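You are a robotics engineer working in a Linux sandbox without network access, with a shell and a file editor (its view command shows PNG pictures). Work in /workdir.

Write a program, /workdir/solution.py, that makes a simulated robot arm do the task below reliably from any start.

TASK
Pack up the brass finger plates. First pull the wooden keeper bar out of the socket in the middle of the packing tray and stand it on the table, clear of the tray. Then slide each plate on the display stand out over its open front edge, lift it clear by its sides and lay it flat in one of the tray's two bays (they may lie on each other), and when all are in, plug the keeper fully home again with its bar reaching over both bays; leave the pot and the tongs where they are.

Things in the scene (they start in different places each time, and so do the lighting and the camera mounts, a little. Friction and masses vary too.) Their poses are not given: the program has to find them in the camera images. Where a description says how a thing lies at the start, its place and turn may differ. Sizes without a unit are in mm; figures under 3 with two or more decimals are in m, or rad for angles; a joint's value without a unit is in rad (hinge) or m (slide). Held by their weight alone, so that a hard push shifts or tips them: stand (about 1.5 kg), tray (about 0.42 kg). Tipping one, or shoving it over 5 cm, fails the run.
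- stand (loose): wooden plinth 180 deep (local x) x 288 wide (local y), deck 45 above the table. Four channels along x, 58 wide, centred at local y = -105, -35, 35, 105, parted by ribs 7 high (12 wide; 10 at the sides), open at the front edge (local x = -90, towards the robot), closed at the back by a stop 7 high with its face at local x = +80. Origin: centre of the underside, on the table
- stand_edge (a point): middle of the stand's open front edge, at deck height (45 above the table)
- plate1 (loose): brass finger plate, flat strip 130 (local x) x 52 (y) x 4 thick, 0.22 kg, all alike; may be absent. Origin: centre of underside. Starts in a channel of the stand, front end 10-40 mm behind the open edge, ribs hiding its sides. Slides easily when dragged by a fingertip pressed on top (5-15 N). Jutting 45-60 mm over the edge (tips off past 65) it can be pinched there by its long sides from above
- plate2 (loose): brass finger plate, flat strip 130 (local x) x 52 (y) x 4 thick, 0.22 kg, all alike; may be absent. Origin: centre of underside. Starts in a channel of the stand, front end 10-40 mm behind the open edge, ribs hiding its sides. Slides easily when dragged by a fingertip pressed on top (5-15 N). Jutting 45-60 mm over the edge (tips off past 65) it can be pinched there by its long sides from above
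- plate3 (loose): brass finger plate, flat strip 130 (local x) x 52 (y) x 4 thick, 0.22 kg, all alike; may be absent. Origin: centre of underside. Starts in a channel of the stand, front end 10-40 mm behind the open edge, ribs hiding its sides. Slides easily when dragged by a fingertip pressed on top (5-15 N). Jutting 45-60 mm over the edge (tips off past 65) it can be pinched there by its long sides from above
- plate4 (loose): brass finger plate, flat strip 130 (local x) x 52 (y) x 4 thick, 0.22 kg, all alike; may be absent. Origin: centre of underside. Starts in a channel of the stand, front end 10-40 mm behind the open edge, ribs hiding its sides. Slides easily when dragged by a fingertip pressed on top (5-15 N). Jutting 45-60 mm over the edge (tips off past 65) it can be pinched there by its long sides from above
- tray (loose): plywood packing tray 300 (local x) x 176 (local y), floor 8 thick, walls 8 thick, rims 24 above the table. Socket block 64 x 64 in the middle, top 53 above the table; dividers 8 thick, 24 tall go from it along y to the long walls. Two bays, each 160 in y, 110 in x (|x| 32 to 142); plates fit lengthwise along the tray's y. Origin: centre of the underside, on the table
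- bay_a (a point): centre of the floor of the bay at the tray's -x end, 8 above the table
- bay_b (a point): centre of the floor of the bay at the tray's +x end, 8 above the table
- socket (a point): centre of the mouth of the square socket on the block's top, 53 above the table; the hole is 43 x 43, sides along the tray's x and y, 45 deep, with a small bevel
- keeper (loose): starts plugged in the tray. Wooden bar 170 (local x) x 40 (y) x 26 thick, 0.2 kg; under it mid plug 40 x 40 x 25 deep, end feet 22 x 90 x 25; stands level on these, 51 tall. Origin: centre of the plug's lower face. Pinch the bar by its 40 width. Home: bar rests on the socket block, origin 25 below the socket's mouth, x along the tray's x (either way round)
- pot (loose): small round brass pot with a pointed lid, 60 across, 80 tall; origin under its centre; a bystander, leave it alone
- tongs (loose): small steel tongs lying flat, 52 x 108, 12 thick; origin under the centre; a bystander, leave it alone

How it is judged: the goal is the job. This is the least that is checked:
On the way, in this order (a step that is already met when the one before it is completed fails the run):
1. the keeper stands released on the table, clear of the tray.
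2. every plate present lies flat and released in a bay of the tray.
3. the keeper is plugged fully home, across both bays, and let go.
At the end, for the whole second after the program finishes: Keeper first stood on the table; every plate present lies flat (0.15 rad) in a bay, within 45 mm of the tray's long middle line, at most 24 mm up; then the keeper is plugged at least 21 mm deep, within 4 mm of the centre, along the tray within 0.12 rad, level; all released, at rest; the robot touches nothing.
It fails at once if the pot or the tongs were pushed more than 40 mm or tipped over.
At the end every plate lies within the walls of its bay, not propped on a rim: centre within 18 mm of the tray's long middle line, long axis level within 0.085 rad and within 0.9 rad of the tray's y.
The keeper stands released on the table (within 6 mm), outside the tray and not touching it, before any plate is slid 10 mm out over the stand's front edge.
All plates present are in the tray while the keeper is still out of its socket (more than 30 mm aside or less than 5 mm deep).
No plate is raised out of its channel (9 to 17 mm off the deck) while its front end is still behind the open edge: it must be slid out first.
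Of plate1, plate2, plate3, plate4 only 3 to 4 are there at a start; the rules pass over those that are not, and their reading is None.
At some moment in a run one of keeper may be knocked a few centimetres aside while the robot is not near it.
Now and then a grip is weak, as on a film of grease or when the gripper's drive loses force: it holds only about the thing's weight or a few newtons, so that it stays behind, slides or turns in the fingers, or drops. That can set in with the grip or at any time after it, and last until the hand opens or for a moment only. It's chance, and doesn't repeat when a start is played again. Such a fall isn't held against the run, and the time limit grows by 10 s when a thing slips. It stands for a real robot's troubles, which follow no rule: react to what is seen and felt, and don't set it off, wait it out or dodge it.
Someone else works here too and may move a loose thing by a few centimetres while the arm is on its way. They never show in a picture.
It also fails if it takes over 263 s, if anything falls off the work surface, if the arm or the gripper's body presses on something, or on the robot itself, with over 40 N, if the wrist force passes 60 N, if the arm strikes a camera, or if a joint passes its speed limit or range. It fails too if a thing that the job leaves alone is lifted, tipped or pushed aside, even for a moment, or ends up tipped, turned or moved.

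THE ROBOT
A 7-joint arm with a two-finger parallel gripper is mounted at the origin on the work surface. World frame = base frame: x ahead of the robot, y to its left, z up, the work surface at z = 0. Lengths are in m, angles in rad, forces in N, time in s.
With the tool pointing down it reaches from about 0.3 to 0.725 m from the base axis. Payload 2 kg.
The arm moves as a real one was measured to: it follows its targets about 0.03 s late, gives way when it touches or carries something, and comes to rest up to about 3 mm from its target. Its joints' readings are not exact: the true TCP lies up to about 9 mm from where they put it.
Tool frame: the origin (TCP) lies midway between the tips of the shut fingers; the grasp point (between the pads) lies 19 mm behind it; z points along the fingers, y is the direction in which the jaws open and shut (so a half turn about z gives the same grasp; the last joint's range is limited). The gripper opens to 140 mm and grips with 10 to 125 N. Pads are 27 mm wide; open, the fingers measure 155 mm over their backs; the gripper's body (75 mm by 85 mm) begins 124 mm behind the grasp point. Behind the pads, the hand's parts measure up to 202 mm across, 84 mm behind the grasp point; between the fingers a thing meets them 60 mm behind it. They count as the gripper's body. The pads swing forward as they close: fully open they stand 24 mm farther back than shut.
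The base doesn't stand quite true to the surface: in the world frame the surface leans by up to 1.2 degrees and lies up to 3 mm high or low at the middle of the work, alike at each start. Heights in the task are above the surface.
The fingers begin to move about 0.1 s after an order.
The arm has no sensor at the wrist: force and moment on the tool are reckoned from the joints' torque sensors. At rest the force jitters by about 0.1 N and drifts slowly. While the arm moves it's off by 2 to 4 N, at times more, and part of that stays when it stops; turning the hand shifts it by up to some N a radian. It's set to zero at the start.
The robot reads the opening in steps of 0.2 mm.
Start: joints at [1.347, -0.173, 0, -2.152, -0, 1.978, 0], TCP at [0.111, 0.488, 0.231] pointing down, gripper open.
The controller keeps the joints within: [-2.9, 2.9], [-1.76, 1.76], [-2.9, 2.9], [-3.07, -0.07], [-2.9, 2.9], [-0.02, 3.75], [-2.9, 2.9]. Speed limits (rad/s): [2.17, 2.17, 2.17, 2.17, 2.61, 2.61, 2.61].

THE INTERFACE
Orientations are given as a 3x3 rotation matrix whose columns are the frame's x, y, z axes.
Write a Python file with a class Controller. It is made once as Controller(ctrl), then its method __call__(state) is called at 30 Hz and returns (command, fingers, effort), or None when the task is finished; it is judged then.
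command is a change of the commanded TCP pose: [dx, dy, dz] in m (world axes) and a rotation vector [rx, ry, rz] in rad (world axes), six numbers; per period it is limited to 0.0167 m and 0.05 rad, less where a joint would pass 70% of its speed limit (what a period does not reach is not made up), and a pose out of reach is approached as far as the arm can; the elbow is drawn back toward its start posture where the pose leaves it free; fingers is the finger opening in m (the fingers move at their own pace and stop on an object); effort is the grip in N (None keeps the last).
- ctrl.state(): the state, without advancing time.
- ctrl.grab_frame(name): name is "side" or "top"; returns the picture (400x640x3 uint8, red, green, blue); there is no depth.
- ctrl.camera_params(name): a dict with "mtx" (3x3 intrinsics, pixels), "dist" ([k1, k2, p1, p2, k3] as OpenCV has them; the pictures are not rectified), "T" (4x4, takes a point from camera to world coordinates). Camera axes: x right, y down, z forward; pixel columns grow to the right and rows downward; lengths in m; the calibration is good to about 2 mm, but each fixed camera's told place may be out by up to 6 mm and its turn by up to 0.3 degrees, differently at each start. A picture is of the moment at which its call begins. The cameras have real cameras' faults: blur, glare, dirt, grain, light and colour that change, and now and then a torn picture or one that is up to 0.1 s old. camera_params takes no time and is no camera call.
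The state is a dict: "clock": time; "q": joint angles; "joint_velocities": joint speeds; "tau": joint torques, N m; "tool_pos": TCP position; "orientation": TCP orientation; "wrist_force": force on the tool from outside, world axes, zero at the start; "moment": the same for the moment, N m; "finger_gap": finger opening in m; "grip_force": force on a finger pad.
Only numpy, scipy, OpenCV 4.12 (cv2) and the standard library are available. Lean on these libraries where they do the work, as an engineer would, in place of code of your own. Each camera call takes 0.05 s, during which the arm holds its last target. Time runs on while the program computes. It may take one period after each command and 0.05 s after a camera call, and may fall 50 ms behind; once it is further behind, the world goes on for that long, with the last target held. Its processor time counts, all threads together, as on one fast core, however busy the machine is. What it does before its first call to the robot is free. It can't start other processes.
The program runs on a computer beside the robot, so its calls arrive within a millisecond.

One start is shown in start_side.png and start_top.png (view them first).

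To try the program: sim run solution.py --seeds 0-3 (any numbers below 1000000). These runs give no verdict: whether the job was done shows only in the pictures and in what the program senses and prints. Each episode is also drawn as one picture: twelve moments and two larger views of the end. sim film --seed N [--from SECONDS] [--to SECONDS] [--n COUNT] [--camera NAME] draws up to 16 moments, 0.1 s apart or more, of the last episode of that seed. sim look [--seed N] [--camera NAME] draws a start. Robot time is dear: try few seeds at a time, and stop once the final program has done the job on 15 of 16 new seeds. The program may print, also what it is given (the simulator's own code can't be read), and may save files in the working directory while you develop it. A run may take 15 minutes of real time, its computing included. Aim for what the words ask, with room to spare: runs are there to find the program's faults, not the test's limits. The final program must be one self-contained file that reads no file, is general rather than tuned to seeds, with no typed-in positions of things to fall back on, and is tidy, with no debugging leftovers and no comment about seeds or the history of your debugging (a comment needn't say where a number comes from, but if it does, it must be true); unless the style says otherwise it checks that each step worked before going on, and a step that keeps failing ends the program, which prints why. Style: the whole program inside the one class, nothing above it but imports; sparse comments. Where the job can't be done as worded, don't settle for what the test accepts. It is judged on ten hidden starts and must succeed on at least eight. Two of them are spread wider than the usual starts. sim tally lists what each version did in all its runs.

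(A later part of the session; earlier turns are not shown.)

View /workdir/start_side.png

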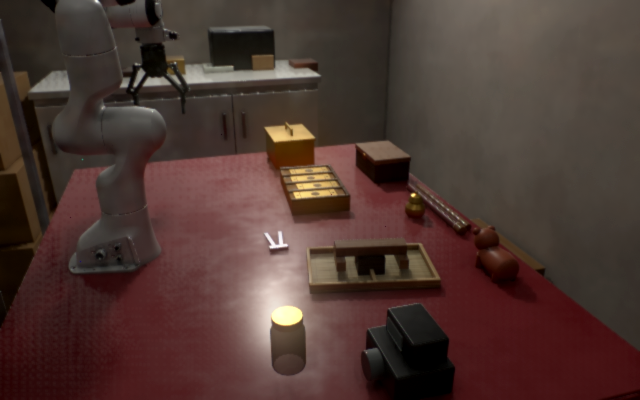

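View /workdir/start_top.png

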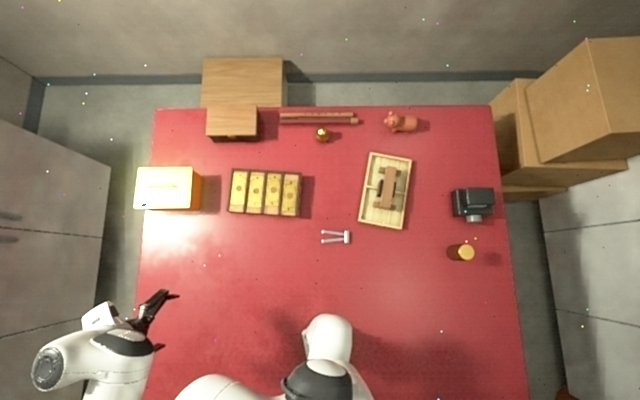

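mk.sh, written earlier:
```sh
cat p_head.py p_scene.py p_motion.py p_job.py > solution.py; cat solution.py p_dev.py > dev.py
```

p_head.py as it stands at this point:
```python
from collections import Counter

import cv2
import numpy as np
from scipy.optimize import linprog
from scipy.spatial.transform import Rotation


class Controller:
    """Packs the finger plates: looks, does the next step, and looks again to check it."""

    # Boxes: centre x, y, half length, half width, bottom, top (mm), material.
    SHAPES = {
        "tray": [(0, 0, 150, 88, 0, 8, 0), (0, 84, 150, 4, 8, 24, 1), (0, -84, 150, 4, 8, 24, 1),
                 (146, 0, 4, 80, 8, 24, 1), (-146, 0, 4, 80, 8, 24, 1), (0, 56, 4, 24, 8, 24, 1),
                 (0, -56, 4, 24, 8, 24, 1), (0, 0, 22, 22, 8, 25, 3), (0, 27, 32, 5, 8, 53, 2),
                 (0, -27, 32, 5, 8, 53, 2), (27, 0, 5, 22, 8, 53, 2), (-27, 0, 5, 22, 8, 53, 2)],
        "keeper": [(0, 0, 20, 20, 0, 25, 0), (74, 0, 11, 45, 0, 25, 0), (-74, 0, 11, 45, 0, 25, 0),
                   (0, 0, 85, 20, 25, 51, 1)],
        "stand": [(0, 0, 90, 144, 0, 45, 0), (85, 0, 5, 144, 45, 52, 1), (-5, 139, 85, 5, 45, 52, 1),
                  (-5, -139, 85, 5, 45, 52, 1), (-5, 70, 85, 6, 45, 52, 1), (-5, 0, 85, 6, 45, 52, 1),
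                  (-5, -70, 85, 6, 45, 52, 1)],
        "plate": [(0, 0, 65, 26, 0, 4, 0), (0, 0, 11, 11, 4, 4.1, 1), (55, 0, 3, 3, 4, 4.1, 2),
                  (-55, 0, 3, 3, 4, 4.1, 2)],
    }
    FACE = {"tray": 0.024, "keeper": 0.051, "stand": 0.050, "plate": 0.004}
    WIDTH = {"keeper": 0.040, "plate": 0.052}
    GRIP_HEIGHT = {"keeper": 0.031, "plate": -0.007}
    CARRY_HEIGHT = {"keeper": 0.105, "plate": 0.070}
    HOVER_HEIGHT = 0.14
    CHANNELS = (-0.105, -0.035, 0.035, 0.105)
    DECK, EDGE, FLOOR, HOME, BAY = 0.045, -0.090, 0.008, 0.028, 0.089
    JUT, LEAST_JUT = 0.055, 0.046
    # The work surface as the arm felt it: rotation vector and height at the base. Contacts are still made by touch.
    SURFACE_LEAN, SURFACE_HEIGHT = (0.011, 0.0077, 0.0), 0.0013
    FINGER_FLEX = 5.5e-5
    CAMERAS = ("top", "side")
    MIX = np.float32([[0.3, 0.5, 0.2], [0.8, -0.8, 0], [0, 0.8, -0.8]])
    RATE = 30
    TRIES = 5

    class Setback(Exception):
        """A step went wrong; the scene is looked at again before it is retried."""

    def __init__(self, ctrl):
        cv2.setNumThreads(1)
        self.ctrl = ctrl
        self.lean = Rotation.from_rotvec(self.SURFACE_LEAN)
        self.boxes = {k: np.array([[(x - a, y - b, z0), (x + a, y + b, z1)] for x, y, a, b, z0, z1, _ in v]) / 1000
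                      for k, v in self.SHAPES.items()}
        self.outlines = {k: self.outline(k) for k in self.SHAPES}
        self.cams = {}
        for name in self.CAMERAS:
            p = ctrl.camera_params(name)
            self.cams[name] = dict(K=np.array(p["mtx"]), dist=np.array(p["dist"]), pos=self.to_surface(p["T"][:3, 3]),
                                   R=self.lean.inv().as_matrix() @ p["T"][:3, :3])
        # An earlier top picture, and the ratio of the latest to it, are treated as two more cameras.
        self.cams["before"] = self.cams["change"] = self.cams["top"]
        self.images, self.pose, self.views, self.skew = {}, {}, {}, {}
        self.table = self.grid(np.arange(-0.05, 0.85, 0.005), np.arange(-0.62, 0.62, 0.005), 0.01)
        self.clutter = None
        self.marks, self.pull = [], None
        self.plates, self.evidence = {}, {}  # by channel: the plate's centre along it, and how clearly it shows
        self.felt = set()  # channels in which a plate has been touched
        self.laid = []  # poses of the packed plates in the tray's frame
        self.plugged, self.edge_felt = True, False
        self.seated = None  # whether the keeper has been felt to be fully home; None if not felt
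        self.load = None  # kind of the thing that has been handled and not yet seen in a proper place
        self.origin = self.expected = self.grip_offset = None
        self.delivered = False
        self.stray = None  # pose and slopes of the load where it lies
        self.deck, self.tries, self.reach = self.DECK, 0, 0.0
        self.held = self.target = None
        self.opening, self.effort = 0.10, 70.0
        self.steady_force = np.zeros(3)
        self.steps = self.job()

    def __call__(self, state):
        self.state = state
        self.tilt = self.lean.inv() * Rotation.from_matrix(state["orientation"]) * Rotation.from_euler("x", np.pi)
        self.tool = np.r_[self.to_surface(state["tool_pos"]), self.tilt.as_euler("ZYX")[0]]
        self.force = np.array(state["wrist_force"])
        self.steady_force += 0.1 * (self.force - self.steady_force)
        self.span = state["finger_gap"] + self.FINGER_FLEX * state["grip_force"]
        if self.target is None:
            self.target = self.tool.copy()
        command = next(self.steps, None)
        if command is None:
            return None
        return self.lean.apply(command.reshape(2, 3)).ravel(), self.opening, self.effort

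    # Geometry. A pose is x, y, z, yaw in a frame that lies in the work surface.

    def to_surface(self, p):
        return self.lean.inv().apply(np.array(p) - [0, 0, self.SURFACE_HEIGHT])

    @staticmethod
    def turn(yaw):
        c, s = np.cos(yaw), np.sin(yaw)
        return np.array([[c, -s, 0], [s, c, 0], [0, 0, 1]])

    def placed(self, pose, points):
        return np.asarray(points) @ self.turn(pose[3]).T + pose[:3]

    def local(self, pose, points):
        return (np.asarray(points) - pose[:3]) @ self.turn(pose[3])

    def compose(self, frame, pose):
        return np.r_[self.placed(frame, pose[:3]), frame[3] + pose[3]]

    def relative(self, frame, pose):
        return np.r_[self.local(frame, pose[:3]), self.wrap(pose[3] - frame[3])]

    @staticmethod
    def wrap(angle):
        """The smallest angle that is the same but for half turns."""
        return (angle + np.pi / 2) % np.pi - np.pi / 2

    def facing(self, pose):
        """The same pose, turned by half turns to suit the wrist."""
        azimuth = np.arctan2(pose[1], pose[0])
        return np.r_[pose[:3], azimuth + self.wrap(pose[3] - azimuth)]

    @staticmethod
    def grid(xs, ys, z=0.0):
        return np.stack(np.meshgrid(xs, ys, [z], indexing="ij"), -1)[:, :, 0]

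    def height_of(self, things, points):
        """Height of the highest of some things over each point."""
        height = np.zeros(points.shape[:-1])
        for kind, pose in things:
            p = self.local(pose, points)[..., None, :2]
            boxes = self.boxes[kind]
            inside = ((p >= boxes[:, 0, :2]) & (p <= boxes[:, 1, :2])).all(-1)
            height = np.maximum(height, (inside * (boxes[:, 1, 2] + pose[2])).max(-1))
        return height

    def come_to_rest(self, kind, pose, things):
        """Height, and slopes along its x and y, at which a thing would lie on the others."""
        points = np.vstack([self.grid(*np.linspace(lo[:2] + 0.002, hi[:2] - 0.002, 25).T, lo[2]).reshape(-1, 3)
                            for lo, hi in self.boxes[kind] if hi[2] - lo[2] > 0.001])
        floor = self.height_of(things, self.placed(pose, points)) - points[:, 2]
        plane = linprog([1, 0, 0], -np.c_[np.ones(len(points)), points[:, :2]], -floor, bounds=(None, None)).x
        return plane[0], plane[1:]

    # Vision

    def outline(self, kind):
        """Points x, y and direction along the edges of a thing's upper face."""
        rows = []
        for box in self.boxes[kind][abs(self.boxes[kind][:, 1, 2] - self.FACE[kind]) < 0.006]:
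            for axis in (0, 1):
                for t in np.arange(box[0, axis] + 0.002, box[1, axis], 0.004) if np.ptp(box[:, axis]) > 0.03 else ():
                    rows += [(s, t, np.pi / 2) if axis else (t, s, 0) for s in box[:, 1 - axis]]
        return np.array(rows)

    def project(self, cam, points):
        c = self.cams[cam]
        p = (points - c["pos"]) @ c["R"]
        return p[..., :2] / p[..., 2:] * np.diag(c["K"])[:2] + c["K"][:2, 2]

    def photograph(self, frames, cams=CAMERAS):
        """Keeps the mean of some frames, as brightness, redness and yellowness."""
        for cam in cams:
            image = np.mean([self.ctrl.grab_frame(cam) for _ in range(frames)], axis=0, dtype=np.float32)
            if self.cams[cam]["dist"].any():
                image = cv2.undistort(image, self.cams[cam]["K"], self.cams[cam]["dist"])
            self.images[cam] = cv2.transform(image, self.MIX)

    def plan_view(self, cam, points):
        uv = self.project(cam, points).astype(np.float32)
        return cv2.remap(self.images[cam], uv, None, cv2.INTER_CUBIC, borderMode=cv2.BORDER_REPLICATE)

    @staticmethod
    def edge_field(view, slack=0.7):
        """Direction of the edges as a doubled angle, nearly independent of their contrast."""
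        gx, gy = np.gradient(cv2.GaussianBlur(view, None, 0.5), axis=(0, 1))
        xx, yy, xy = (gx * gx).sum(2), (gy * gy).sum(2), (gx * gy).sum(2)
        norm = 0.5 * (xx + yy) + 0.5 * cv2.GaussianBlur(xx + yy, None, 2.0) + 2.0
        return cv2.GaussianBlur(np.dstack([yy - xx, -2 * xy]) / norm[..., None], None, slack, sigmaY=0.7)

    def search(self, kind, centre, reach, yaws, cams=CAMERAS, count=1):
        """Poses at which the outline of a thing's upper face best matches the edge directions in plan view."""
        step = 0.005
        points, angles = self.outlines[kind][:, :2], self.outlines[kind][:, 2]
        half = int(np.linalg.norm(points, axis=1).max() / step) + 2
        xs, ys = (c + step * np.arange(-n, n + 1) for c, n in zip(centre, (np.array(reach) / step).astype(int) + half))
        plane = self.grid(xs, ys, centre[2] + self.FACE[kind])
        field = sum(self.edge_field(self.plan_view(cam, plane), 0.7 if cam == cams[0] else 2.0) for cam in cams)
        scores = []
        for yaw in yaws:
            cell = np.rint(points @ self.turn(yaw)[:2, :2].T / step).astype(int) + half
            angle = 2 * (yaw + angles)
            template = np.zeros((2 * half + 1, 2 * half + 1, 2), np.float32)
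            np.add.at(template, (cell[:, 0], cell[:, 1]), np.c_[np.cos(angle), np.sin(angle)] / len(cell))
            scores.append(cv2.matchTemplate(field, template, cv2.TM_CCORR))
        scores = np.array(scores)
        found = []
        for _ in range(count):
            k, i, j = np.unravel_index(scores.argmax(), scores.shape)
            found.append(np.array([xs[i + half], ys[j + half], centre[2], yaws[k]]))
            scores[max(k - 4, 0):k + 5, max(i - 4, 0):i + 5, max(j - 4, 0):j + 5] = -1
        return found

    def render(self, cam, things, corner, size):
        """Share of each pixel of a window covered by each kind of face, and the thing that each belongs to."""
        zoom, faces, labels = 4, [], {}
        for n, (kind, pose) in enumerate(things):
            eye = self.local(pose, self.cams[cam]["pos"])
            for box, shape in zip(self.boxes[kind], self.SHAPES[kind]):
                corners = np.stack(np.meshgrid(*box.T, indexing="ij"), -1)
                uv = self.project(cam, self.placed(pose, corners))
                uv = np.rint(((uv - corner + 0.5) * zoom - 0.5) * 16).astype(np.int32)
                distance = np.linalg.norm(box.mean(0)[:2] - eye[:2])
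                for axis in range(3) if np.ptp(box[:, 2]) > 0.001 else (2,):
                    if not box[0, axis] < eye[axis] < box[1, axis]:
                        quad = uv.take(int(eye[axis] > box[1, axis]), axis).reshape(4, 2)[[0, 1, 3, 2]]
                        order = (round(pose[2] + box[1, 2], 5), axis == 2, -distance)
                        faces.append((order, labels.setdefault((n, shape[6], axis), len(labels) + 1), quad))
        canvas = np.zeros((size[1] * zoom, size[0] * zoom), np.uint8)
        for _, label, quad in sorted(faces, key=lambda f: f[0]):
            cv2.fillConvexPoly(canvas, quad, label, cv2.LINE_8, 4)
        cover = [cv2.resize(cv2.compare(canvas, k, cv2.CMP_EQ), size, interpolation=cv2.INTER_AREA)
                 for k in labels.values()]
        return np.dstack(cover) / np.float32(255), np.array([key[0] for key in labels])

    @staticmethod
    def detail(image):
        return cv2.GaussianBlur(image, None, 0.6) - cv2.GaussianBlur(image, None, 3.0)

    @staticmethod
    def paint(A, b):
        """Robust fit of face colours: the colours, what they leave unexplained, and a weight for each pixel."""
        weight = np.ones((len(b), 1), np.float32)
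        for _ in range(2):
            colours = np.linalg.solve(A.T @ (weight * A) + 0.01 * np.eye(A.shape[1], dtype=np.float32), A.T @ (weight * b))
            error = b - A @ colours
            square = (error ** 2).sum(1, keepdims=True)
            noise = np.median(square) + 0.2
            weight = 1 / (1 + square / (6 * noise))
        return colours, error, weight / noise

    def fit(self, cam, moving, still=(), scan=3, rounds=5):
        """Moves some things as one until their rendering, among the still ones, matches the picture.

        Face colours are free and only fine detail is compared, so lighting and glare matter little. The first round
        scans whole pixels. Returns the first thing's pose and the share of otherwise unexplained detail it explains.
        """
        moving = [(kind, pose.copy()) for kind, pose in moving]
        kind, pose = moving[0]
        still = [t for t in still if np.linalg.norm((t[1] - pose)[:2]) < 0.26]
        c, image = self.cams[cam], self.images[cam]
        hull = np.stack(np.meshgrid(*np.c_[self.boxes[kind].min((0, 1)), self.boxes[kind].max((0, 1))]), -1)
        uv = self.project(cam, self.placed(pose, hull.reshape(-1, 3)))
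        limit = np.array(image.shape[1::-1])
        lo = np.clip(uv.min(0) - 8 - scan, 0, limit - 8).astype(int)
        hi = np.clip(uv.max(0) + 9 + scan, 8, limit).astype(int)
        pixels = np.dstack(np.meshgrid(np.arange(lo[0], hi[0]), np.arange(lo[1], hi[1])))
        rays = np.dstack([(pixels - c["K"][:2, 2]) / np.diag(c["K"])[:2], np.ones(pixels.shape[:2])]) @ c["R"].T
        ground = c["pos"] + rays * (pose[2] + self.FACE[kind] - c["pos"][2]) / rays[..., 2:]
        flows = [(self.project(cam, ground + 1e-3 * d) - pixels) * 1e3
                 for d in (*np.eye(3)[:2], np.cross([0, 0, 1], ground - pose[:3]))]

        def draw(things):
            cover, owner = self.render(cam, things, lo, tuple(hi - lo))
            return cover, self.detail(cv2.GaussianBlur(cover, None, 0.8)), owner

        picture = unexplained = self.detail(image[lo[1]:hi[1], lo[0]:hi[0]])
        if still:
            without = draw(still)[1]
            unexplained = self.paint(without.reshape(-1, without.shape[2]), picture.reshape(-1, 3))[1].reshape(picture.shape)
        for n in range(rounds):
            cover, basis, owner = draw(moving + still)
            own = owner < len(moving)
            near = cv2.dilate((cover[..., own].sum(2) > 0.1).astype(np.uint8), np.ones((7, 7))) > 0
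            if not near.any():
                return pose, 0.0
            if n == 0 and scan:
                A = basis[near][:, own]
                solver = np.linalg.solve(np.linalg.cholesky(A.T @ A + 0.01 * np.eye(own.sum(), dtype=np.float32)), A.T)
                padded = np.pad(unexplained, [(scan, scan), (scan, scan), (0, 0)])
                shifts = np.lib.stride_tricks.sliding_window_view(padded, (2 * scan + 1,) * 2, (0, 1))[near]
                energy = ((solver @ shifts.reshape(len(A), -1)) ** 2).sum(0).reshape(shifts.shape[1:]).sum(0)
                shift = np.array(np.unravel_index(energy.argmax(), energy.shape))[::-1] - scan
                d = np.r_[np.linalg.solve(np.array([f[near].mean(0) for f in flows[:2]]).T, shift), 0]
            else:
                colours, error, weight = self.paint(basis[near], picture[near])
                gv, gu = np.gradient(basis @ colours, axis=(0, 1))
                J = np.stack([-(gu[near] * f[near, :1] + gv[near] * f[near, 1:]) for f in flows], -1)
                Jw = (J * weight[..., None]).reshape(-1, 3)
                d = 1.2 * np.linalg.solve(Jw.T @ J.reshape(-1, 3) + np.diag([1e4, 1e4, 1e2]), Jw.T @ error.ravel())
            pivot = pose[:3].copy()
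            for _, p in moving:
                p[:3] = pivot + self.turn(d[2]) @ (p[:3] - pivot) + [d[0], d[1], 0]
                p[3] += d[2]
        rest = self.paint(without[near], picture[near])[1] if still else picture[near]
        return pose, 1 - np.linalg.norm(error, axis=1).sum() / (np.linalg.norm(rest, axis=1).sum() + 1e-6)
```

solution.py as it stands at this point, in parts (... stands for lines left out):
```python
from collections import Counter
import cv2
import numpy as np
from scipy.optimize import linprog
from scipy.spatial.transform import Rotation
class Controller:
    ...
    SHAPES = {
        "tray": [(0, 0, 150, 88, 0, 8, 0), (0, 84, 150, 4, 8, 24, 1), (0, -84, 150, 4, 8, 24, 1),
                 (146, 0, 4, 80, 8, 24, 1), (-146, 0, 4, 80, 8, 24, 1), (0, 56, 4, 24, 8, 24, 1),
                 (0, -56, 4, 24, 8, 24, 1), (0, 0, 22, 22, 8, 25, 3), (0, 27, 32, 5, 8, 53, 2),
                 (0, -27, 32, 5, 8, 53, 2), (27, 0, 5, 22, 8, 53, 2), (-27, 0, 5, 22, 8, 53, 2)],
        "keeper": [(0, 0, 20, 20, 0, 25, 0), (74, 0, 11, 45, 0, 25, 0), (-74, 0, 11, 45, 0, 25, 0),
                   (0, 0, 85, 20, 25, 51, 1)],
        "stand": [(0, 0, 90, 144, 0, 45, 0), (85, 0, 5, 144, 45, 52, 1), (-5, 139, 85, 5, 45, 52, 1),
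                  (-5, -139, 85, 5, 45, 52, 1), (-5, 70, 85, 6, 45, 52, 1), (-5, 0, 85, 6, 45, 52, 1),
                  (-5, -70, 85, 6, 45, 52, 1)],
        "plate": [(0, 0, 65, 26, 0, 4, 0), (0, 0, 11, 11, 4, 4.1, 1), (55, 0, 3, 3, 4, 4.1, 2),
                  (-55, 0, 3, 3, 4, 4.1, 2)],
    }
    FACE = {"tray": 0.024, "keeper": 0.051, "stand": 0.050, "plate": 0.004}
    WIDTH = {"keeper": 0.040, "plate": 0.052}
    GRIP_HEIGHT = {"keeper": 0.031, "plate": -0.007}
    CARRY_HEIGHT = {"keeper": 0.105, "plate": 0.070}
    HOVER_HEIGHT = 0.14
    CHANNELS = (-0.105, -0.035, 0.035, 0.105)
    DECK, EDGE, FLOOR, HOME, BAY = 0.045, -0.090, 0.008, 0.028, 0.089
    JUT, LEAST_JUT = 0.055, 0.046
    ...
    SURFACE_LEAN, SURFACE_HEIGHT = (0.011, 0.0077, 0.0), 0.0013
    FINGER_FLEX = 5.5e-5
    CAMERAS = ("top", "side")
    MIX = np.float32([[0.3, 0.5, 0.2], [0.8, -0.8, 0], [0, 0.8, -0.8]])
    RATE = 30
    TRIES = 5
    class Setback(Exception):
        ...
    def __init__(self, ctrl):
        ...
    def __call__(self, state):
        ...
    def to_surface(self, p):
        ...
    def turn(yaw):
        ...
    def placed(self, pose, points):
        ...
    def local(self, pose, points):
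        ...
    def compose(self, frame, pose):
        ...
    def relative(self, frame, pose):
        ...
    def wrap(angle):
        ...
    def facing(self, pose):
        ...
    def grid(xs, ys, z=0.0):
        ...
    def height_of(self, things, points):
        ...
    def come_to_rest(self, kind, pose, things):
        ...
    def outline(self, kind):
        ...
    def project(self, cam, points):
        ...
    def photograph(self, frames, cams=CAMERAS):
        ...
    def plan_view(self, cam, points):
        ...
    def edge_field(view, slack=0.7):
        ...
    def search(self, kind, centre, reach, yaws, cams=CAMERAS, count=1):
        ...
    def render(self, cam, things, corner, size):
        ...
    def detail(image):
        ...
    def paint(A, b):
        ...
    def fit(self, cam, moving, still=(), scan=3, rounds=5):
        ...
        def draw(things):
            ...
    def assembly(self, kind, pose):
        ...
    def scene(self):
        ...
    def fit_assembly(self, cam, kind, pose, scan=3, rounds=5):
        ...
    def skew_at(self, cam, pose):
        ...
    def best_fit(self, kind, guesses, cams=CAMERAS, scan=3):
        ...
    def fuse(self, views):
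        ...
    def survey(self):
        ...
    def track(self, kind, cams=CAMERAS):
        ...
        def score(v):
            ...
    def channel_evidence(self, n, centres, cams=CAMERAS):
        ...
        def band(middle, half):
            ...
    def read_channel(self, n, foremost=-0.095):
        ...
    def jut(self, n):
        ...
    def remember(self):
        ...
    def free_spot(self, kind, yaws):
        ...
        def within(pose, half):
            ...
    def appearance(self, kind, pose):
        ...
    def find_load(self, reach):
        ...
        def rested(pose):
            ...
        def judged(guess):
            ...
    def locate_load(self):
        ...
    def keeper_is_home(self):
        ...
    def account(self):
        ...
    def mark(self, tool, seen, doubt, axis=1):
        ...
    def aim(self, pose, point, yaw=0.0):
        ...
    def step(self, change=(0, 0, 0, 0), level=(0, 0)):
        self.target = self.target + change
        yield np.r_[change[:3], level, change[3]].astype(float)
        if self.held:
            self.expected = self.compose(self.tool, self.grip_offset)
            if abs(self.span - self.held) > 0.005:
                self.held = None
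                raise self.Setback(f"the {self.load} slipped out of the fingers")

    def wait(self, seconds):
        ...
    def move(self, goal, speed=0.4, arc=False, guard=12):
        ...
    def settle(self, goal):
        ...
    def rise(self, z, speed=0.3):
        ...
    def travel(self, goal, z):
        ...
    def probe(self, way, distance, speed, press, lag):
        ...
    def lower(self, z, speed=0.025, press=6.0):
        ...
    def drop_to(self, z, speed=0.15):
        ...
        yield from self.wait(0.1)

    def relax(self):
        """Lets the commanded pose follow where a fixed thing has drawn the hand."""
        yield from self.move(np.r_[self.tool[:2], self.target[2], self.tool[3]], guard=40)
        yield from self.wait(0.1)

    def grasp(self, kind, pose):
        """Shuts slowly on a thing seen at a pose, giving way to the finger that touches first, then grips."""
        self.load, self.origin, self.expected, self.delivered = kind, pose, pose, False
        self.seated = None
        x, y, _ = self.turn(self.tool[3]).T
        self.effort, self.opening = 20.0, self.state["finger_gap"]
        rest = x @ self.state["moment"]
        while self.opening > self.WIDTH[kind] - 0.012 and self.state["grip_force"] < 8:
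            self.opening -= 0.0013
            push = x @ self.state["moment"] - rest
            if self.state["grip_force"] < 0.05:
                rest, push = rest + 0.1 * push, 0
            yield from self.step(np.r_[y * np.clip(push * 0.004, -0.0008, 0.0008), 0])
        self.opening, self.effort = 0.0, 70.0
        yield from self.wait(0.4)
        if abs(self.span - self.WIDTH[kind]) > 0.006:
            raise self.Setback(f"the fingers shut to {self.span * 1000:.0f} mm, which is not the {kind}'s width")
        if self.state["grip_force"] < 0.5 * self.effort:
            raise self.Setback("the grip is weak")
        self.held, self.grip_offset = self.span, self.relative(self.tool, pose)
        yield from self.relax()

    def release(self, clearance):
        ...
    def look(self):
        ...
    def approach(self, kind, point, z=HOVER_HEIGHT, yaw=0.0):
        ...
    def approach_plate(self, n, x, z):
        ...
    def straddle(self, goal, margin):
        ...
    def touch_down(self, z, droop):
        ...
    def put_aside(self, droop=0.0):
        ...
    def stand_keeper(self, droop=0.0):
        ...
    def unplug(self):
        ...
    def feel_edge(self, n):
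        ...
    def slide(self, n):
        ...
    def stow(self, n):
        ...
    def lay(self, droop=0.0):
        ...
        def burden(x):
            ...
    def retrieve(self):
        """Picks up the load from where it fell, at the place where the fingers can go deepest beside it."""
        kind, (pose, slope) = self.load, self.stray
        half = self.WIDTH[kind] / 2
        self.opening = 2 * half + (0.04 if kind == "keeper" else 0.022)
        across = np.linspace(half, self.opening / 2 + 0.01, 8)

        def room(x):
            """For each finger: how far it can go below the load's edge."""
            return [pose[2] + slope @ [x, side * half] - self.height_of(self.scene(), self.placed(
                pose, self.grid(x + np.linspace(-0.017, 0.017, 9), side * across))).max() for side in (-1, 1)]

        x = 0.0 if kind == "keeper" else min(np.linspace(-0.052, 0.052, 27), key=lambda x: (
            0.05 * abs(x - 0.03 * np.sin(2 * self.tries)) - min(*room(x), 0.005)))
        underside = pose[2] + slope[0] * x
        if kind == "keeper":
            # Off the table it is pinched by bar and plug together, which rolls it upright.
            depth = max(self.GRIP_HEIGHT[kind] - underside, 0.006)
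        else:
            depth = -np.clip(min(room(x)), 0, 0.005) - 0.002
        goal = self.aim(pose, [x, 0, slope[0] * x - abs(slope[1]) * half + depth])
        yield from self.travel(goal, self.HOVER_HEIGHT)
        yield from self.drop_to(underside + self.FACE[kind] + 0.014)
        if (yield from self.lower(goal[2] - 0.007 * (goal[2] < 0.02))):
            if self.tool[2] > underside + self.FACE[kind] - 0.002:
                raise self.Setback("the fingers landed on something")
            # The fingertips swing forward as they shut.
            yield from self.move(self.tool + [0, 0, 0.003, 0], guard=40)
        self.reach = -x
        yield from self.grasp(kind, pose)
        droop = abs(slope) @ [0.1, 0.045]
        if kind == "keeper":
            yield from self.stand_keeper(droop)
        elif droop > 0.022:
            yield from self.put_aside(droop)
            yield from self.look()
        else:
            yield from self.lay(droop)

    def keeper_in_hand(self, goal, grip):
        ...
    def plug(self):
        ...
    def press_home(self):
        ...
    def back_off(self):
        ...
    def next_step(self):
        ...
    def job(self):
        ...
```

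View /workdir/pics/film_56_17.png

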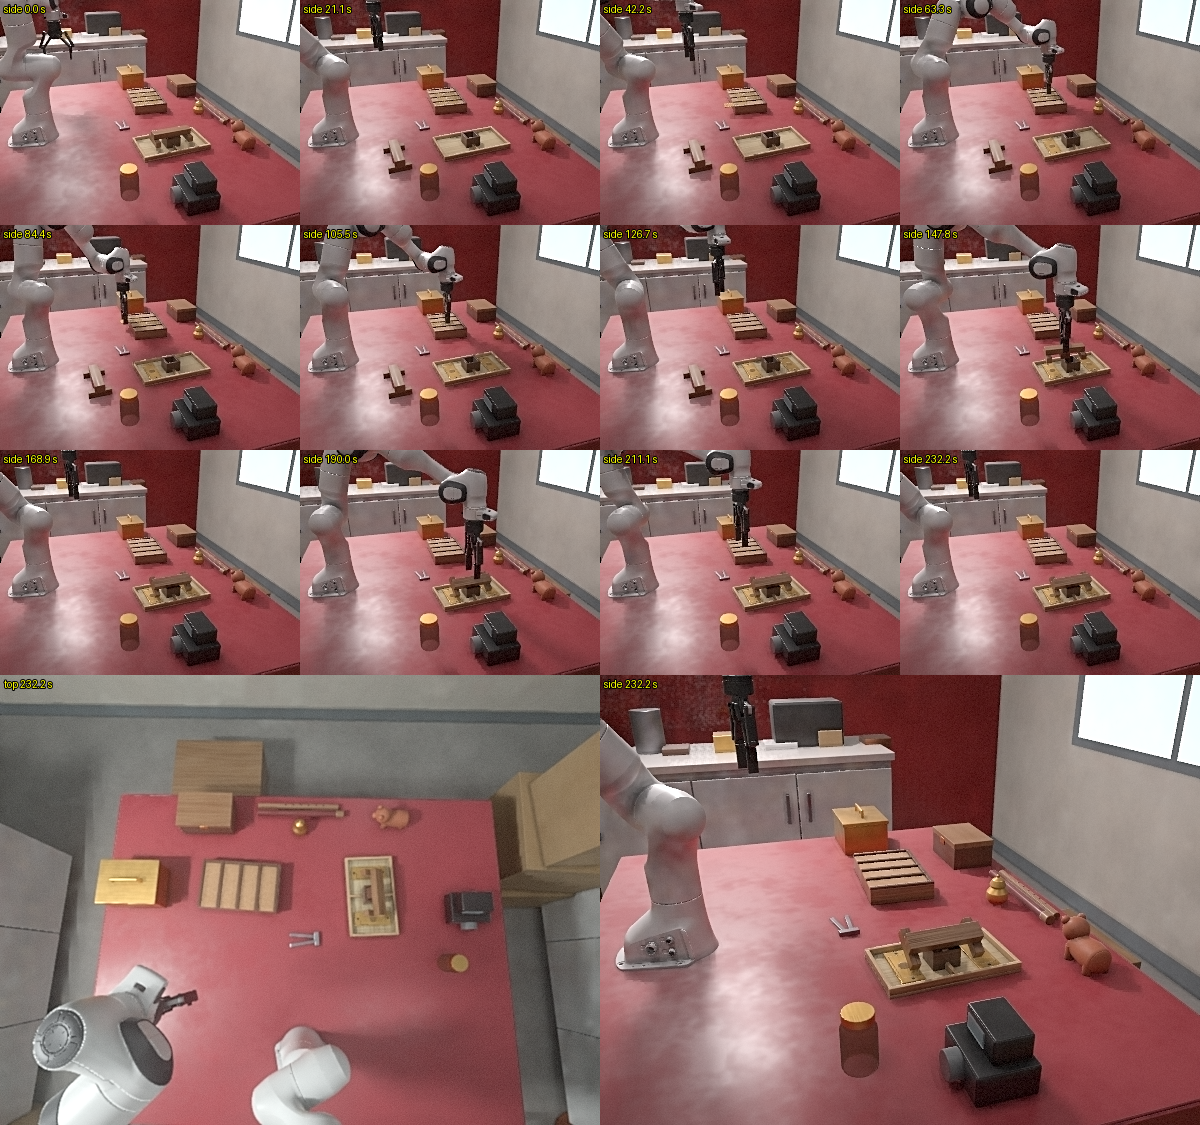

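```bash
cd /workdir && grep -n "SALT=" fault.py; cat p_fault.py; cat p_dev.py; python3 - <<'E'
import re
p='p_motion.py'; s=open(p).read()
s=s.replace("""            if abs(self.span - self.held) > 0.005:
""","""            if not min(self.held, self.WIDTH[self.load]) - 0.005 < self.span < self.held + 0.005:
""")
s=s.replace("def grasp(self, kind, pose):","def grasp(self, kind, pose, excess=0.006):")
s=s.replace("        if abs(self.span - self.WIDTH[kind]) > 0.006:\n","        if not -0.006 < self.span - self.WIDTH[kind] < excess:\n")
open(p,'w').write(s)
p='p_job.py'; s=open(p).read()
s=s.replace("""        yield from self.grasp(kind, pose)
        droop = abs(slope) @ [0.1, 0.045]
        if kind == "keeper":
            yield from self.stand_keeper(droop)
""","""        # A keeper that lies rolled is wider in the fingers; set on the table, it falls back on its feet.
        yield from self.grasp(kind, pose, 0.025 if kind == "keeper" else 0.006)
        droop = abs(slope) @ [0.1, 0.045]
        if kind == "keeper":
            yield from self.stand_keeper(max(droop, 2 * (self.span - 2 * half)))
""")
s=s.replace("""            # Off the table it is pinched by bar and plug together, which rolls it upright.
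""","""            # Off the table it is pinched by bar and plug together.
""")
open(p,'w').write(s)
E
sh mk.sh; sed -n 278,292p solution.py; awk 'length>120{print FILENAME": "FNR": "length}' solution.py
```

```text
1017:SALT=1; PLAN=[('keeper',2,(2.3,3.3)),('plate',9,(3.6,5.0))]

Dev=Controller
class Controller(Dev):
    """Opens the hand on purpose at chosen moments, to exercise recovery."""
    def __init__(s,c):
        Dev.__init__(s,c); s.count={'plate':0,'keeper':0}; s.t0=None; s.drop=0
        s.rng=np.random.default_rng(int(abs(s.cams['top']['pos'][0])*1e7)%100000+SALT)
        s.plan={(str(k),int(n)):float(s.rng.uniform(*r)) for k,n,r in PLAN}; print(s.plan)
    def grasp(s,kind,pose):
        yield from Dev.grasp(s,kind,pose)
        s.count[kind]+=1; d=s.plan.get((kind,s.count[kind])); s.t0=None if d is None else s.state['clock']+d
    def __call__(s,st):
        r=Dev.__call__(s,st)
        if s.t0 and st['clock']>s.t0:
            s.t0=None
            if s.held: s.drop=4; s.say('INJECTED DROP',s.load,s.tool)
        if r is not None and s.drop>0:
            s.drop-=1; return r[0],s.WIDTH[s.load]+0.012,r[2]
        return r

import pickle, time, traceback
np.set_printoptions(precision=4,suppress=True,linewidth=200)
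Base=Controller
class Controller(Base):
    def __init__(s,c):
        s.quiet=None; s.log=[]; s.shots=[]; s.raw={}
        class Tap:
            camera_params=staticmethod(c.camera_params)
            state=staticmethod(c.state)
            def grab_frame(_,n):
                f=c.grab_frame(n); s.raw.setdefault(n,[]).append(f); return f
        s.params={n+'p':c.camera_params(n) for n in s.CAMERAS}
        Base.__init__(s,Tap())
    def photograph(s,n,cams=Base.CAMERAS):
        s.raw={}; Base.photograph(s,n,cams); s.raw={k:[np.mean(v,0,dtype=np.float32).round().astype(np.uint8)] for k,v in s.raw.items()}
        import copy
        s.shots.append(dict(s.raw,t=s.state['clock'],tool=s.tool,mem=copy.deepcopy({k:v for k,v in vars(s).items() if k in('pose','views','skew','plates','stowed','plugged','marks','deck','laid','load','origin','expected','delivered','evidence','felt')}),**s.params))
    def say(s,*a): print('%.1f'%s.state['clock'],*a)
    def look(s,*a,**k):
        r=yield from Base.look(s,*a,**k)
        if not s.load and s.quiet==(len(s.laid),s.load,s.plugged,[round(x*200) for p in s.pose.values() for x in p[:2]]): s.say(' ',{n:(round(float(x)*1e3),round(float(s.evidence[n]),2)) for n,x in s.plates.items() if x<-0.02 or len(s.plates)<2}); return r
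        s.quiet=(len(s.laid),s.load,s.plugged,[round(x*200) for p in s.pose.values() for x in p[:2]])
        s.say('look',{k:(v[[0,1,3]]*1e3).round().astype(int).tolist()+[round(float(q),2) for _,q in s.views[k].values()] for k,v in s.pose.items()},'laid',(s.laid[-1]*1e3).round() if s.laid else None,s.stray or '',{n:round(float(x)*1e3) for n,x in s.plates.items() if x<-0.02})
        return r
    def survey(s):
        r=Base.survey(s); s.say('survey',s.pose,{n:(round(float(x)*1e3),round(float(s.evidence.get(n,0)),2)) for n,x in s.plates.items()}); return r
    def mark(s,*a,**k):
        pr=s.aim(a[1],[0,0,0])-a[1]; Base.mark(s,*a,**k)
        if a[2]<0.002: s.say('  mark %.1f predicted %.1f'%(s.marks[-1][2]*1e3,1e3*pr[:2]@s.marks[-1][1]))
    def find_load(s,r):
        p,q=Base.find_load(s,r)
        if not s.delivered or q<0.4: s.say('  find',s.load,r,p,'%.2f'%q,'exp',s.expected)
        return p,q
    def keeper_in_hand(s,*a):
        e=Base.keeper_in_hand(s,*a); s.say('  in hand %.1f'%(e*1e3)); return e
    def lower(s,z,speed=0.025,press=6.0):
        r=yield from Base.lower(s,z,speed,press)
        if press==9: s.say('  peck %.1f'%((s.tool[2]-z-0.008)*1e3))
        return r
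    def track(s,kind,cams=Base.CAMERAS):
        o=s.pose[kind]; r=Base.track(s,kind,cams)
        if not r: s.say('  MOVED',kind,s.pose[kind]-o)
        return r
    def __call__(s,st):
        try: r=Base.__call__(s,st)
        except Exception: print(traceback.format_exc()); r=None
        s.log.append(dict(st,tool=s.tool,target=s.target,opening=s.opening,held=s.held))
        if r is None or (st['clock']>258 and not hasattr(s,'dumped')):
            s.dumped=1
            fn='/workdir/d/r%d.pkl'%(time.time_ns()//10**8); print(fn,'weak at',[round(l['clock'],1) for a,l in zip(s.log,s.log[1:]) if l['held'] and a['grip_force']>45>l['grip_force']])
            pickle.dump((s.log,s.shots),open(fn,'wb'))
        return r
            if n == 0 and scan:
                A = basis[near][:, own]
                solver = np.linalg.solve(np.linalg.cholesky(A.T @ A + 0.01 * np.eye(own.sum(), dtype=np.float32)), A.T)
                padded = np.pad(unexplained, [(scan, scan), (scan, scan), (0, 0)])
                shifts = np.lib.stride_tricks.sliding_window_view(padded, (2 * scan + 1,) * 2, (0, 1))[near]
                energy = ((solver @ shifts.reshape(len(A), -1)) ** 2).sum(0).reshape(shifts.shape[1:]).sum(0)
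                shift = np.array(np.unravel_index(energy.argmax(), energy.shape))[::-1] - scan
                d = np.r_[np.linalg.solve(np.array([f[near].mean(0) for f in flows[:2]]).T, shift), 0]
            else:
                colours, error, weight = self.paint(basis[near], picture[near])
                gv, gu = np.gradient(basis @ colours, axis=(0, 1))
                J = np.stack([-(gu[near] * f[near, :1] + gv[near] * f[near, 1:]) for f in flows], -1)
                Jw = (J * weight[..., None]).reshape(-1, 3)
                d = 1.2 * np.linalg.solve(Jw.T @ J.reshape(-1, 3) + np.diag([1e4, 1e4, 1e2]), Jw.T @ error.ravel())
            pivot = pose[:3].copy()
solution.py: 236: 123
solution.py: 271: 125
solution.py: 326: 121
solution.py: 385: 121
solution.py: 419: 121
solution.py: 468: 121
```

```bash
cd /workdir && python3 - <<'E'
def rep(p,a,b):
    s=open(p).read(); assert a in s,(p,a); open(p,'w').write(s.replace(a,b))
rep('p_fault.py',"def grasp(s,kind,pose):\n        yield from Dev.grasp(s,kind,pose)","def grasp(s,kind,pose,*a):\n        yield from Dev.grasp(s,kind,pose,*a)")
rep('p_head.py',"""        for _ in range(2):
            colours = np.linalg.solve(A.T @ (weight * A) + 0.01 * np.eye(A.shape[1], dtype=np.float32), A.T @ (weight * b))
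""","""        ridge = 0.01 * np.eye(A.shape[1], dtype=np.float32)
        for _ in range(2):
            colours = np.linalg.solve(A.T @ (weight * A) + ridge, A.T @ (weight * b))
""")
rep('p_head.py',"""            unexplained = self.paint(without.reshape(-1, without.shape[2]), picture.reshape(-1, 3))[1].reshape(picture.shape)
""","""            error = self.paint(without.reshape(-1, without.shape[2]), picture.reshape(-1, 3))[1]
            unexplained = error.reshape(picture.shape)
""")
E
grep -n "tries = \[{cam\|profile = self.plan_view\|allowed = (radius\|return pose, (clarity" p_*.py
```

```text
p_scene.py:29:        tries = [{cam: self.fit_assembly(cam, kind, g + self.skew_at(cam, g), scan, 4) for cam in cams} for g in guesses]
p_scene.py:88:            profile = self.plan_view(cam, self.placed(stand, self.grid(xs, ys, self.DECK + 0.004))).mean(1) * [0.7, 1, 1]
p_scene.py:134:        allowed = (radius > 0.34) & (radius < 0.66) & (x > 0.14) & (y > 0.15 * (kind == "keeper")) & (y < 0.42)
p_scene.py:171:            return pose, (clarity + np.clip(2 * (shown - shown_before), -1, 0.2) + max(shown, 0)) * min(contrast / 20, 1)
```

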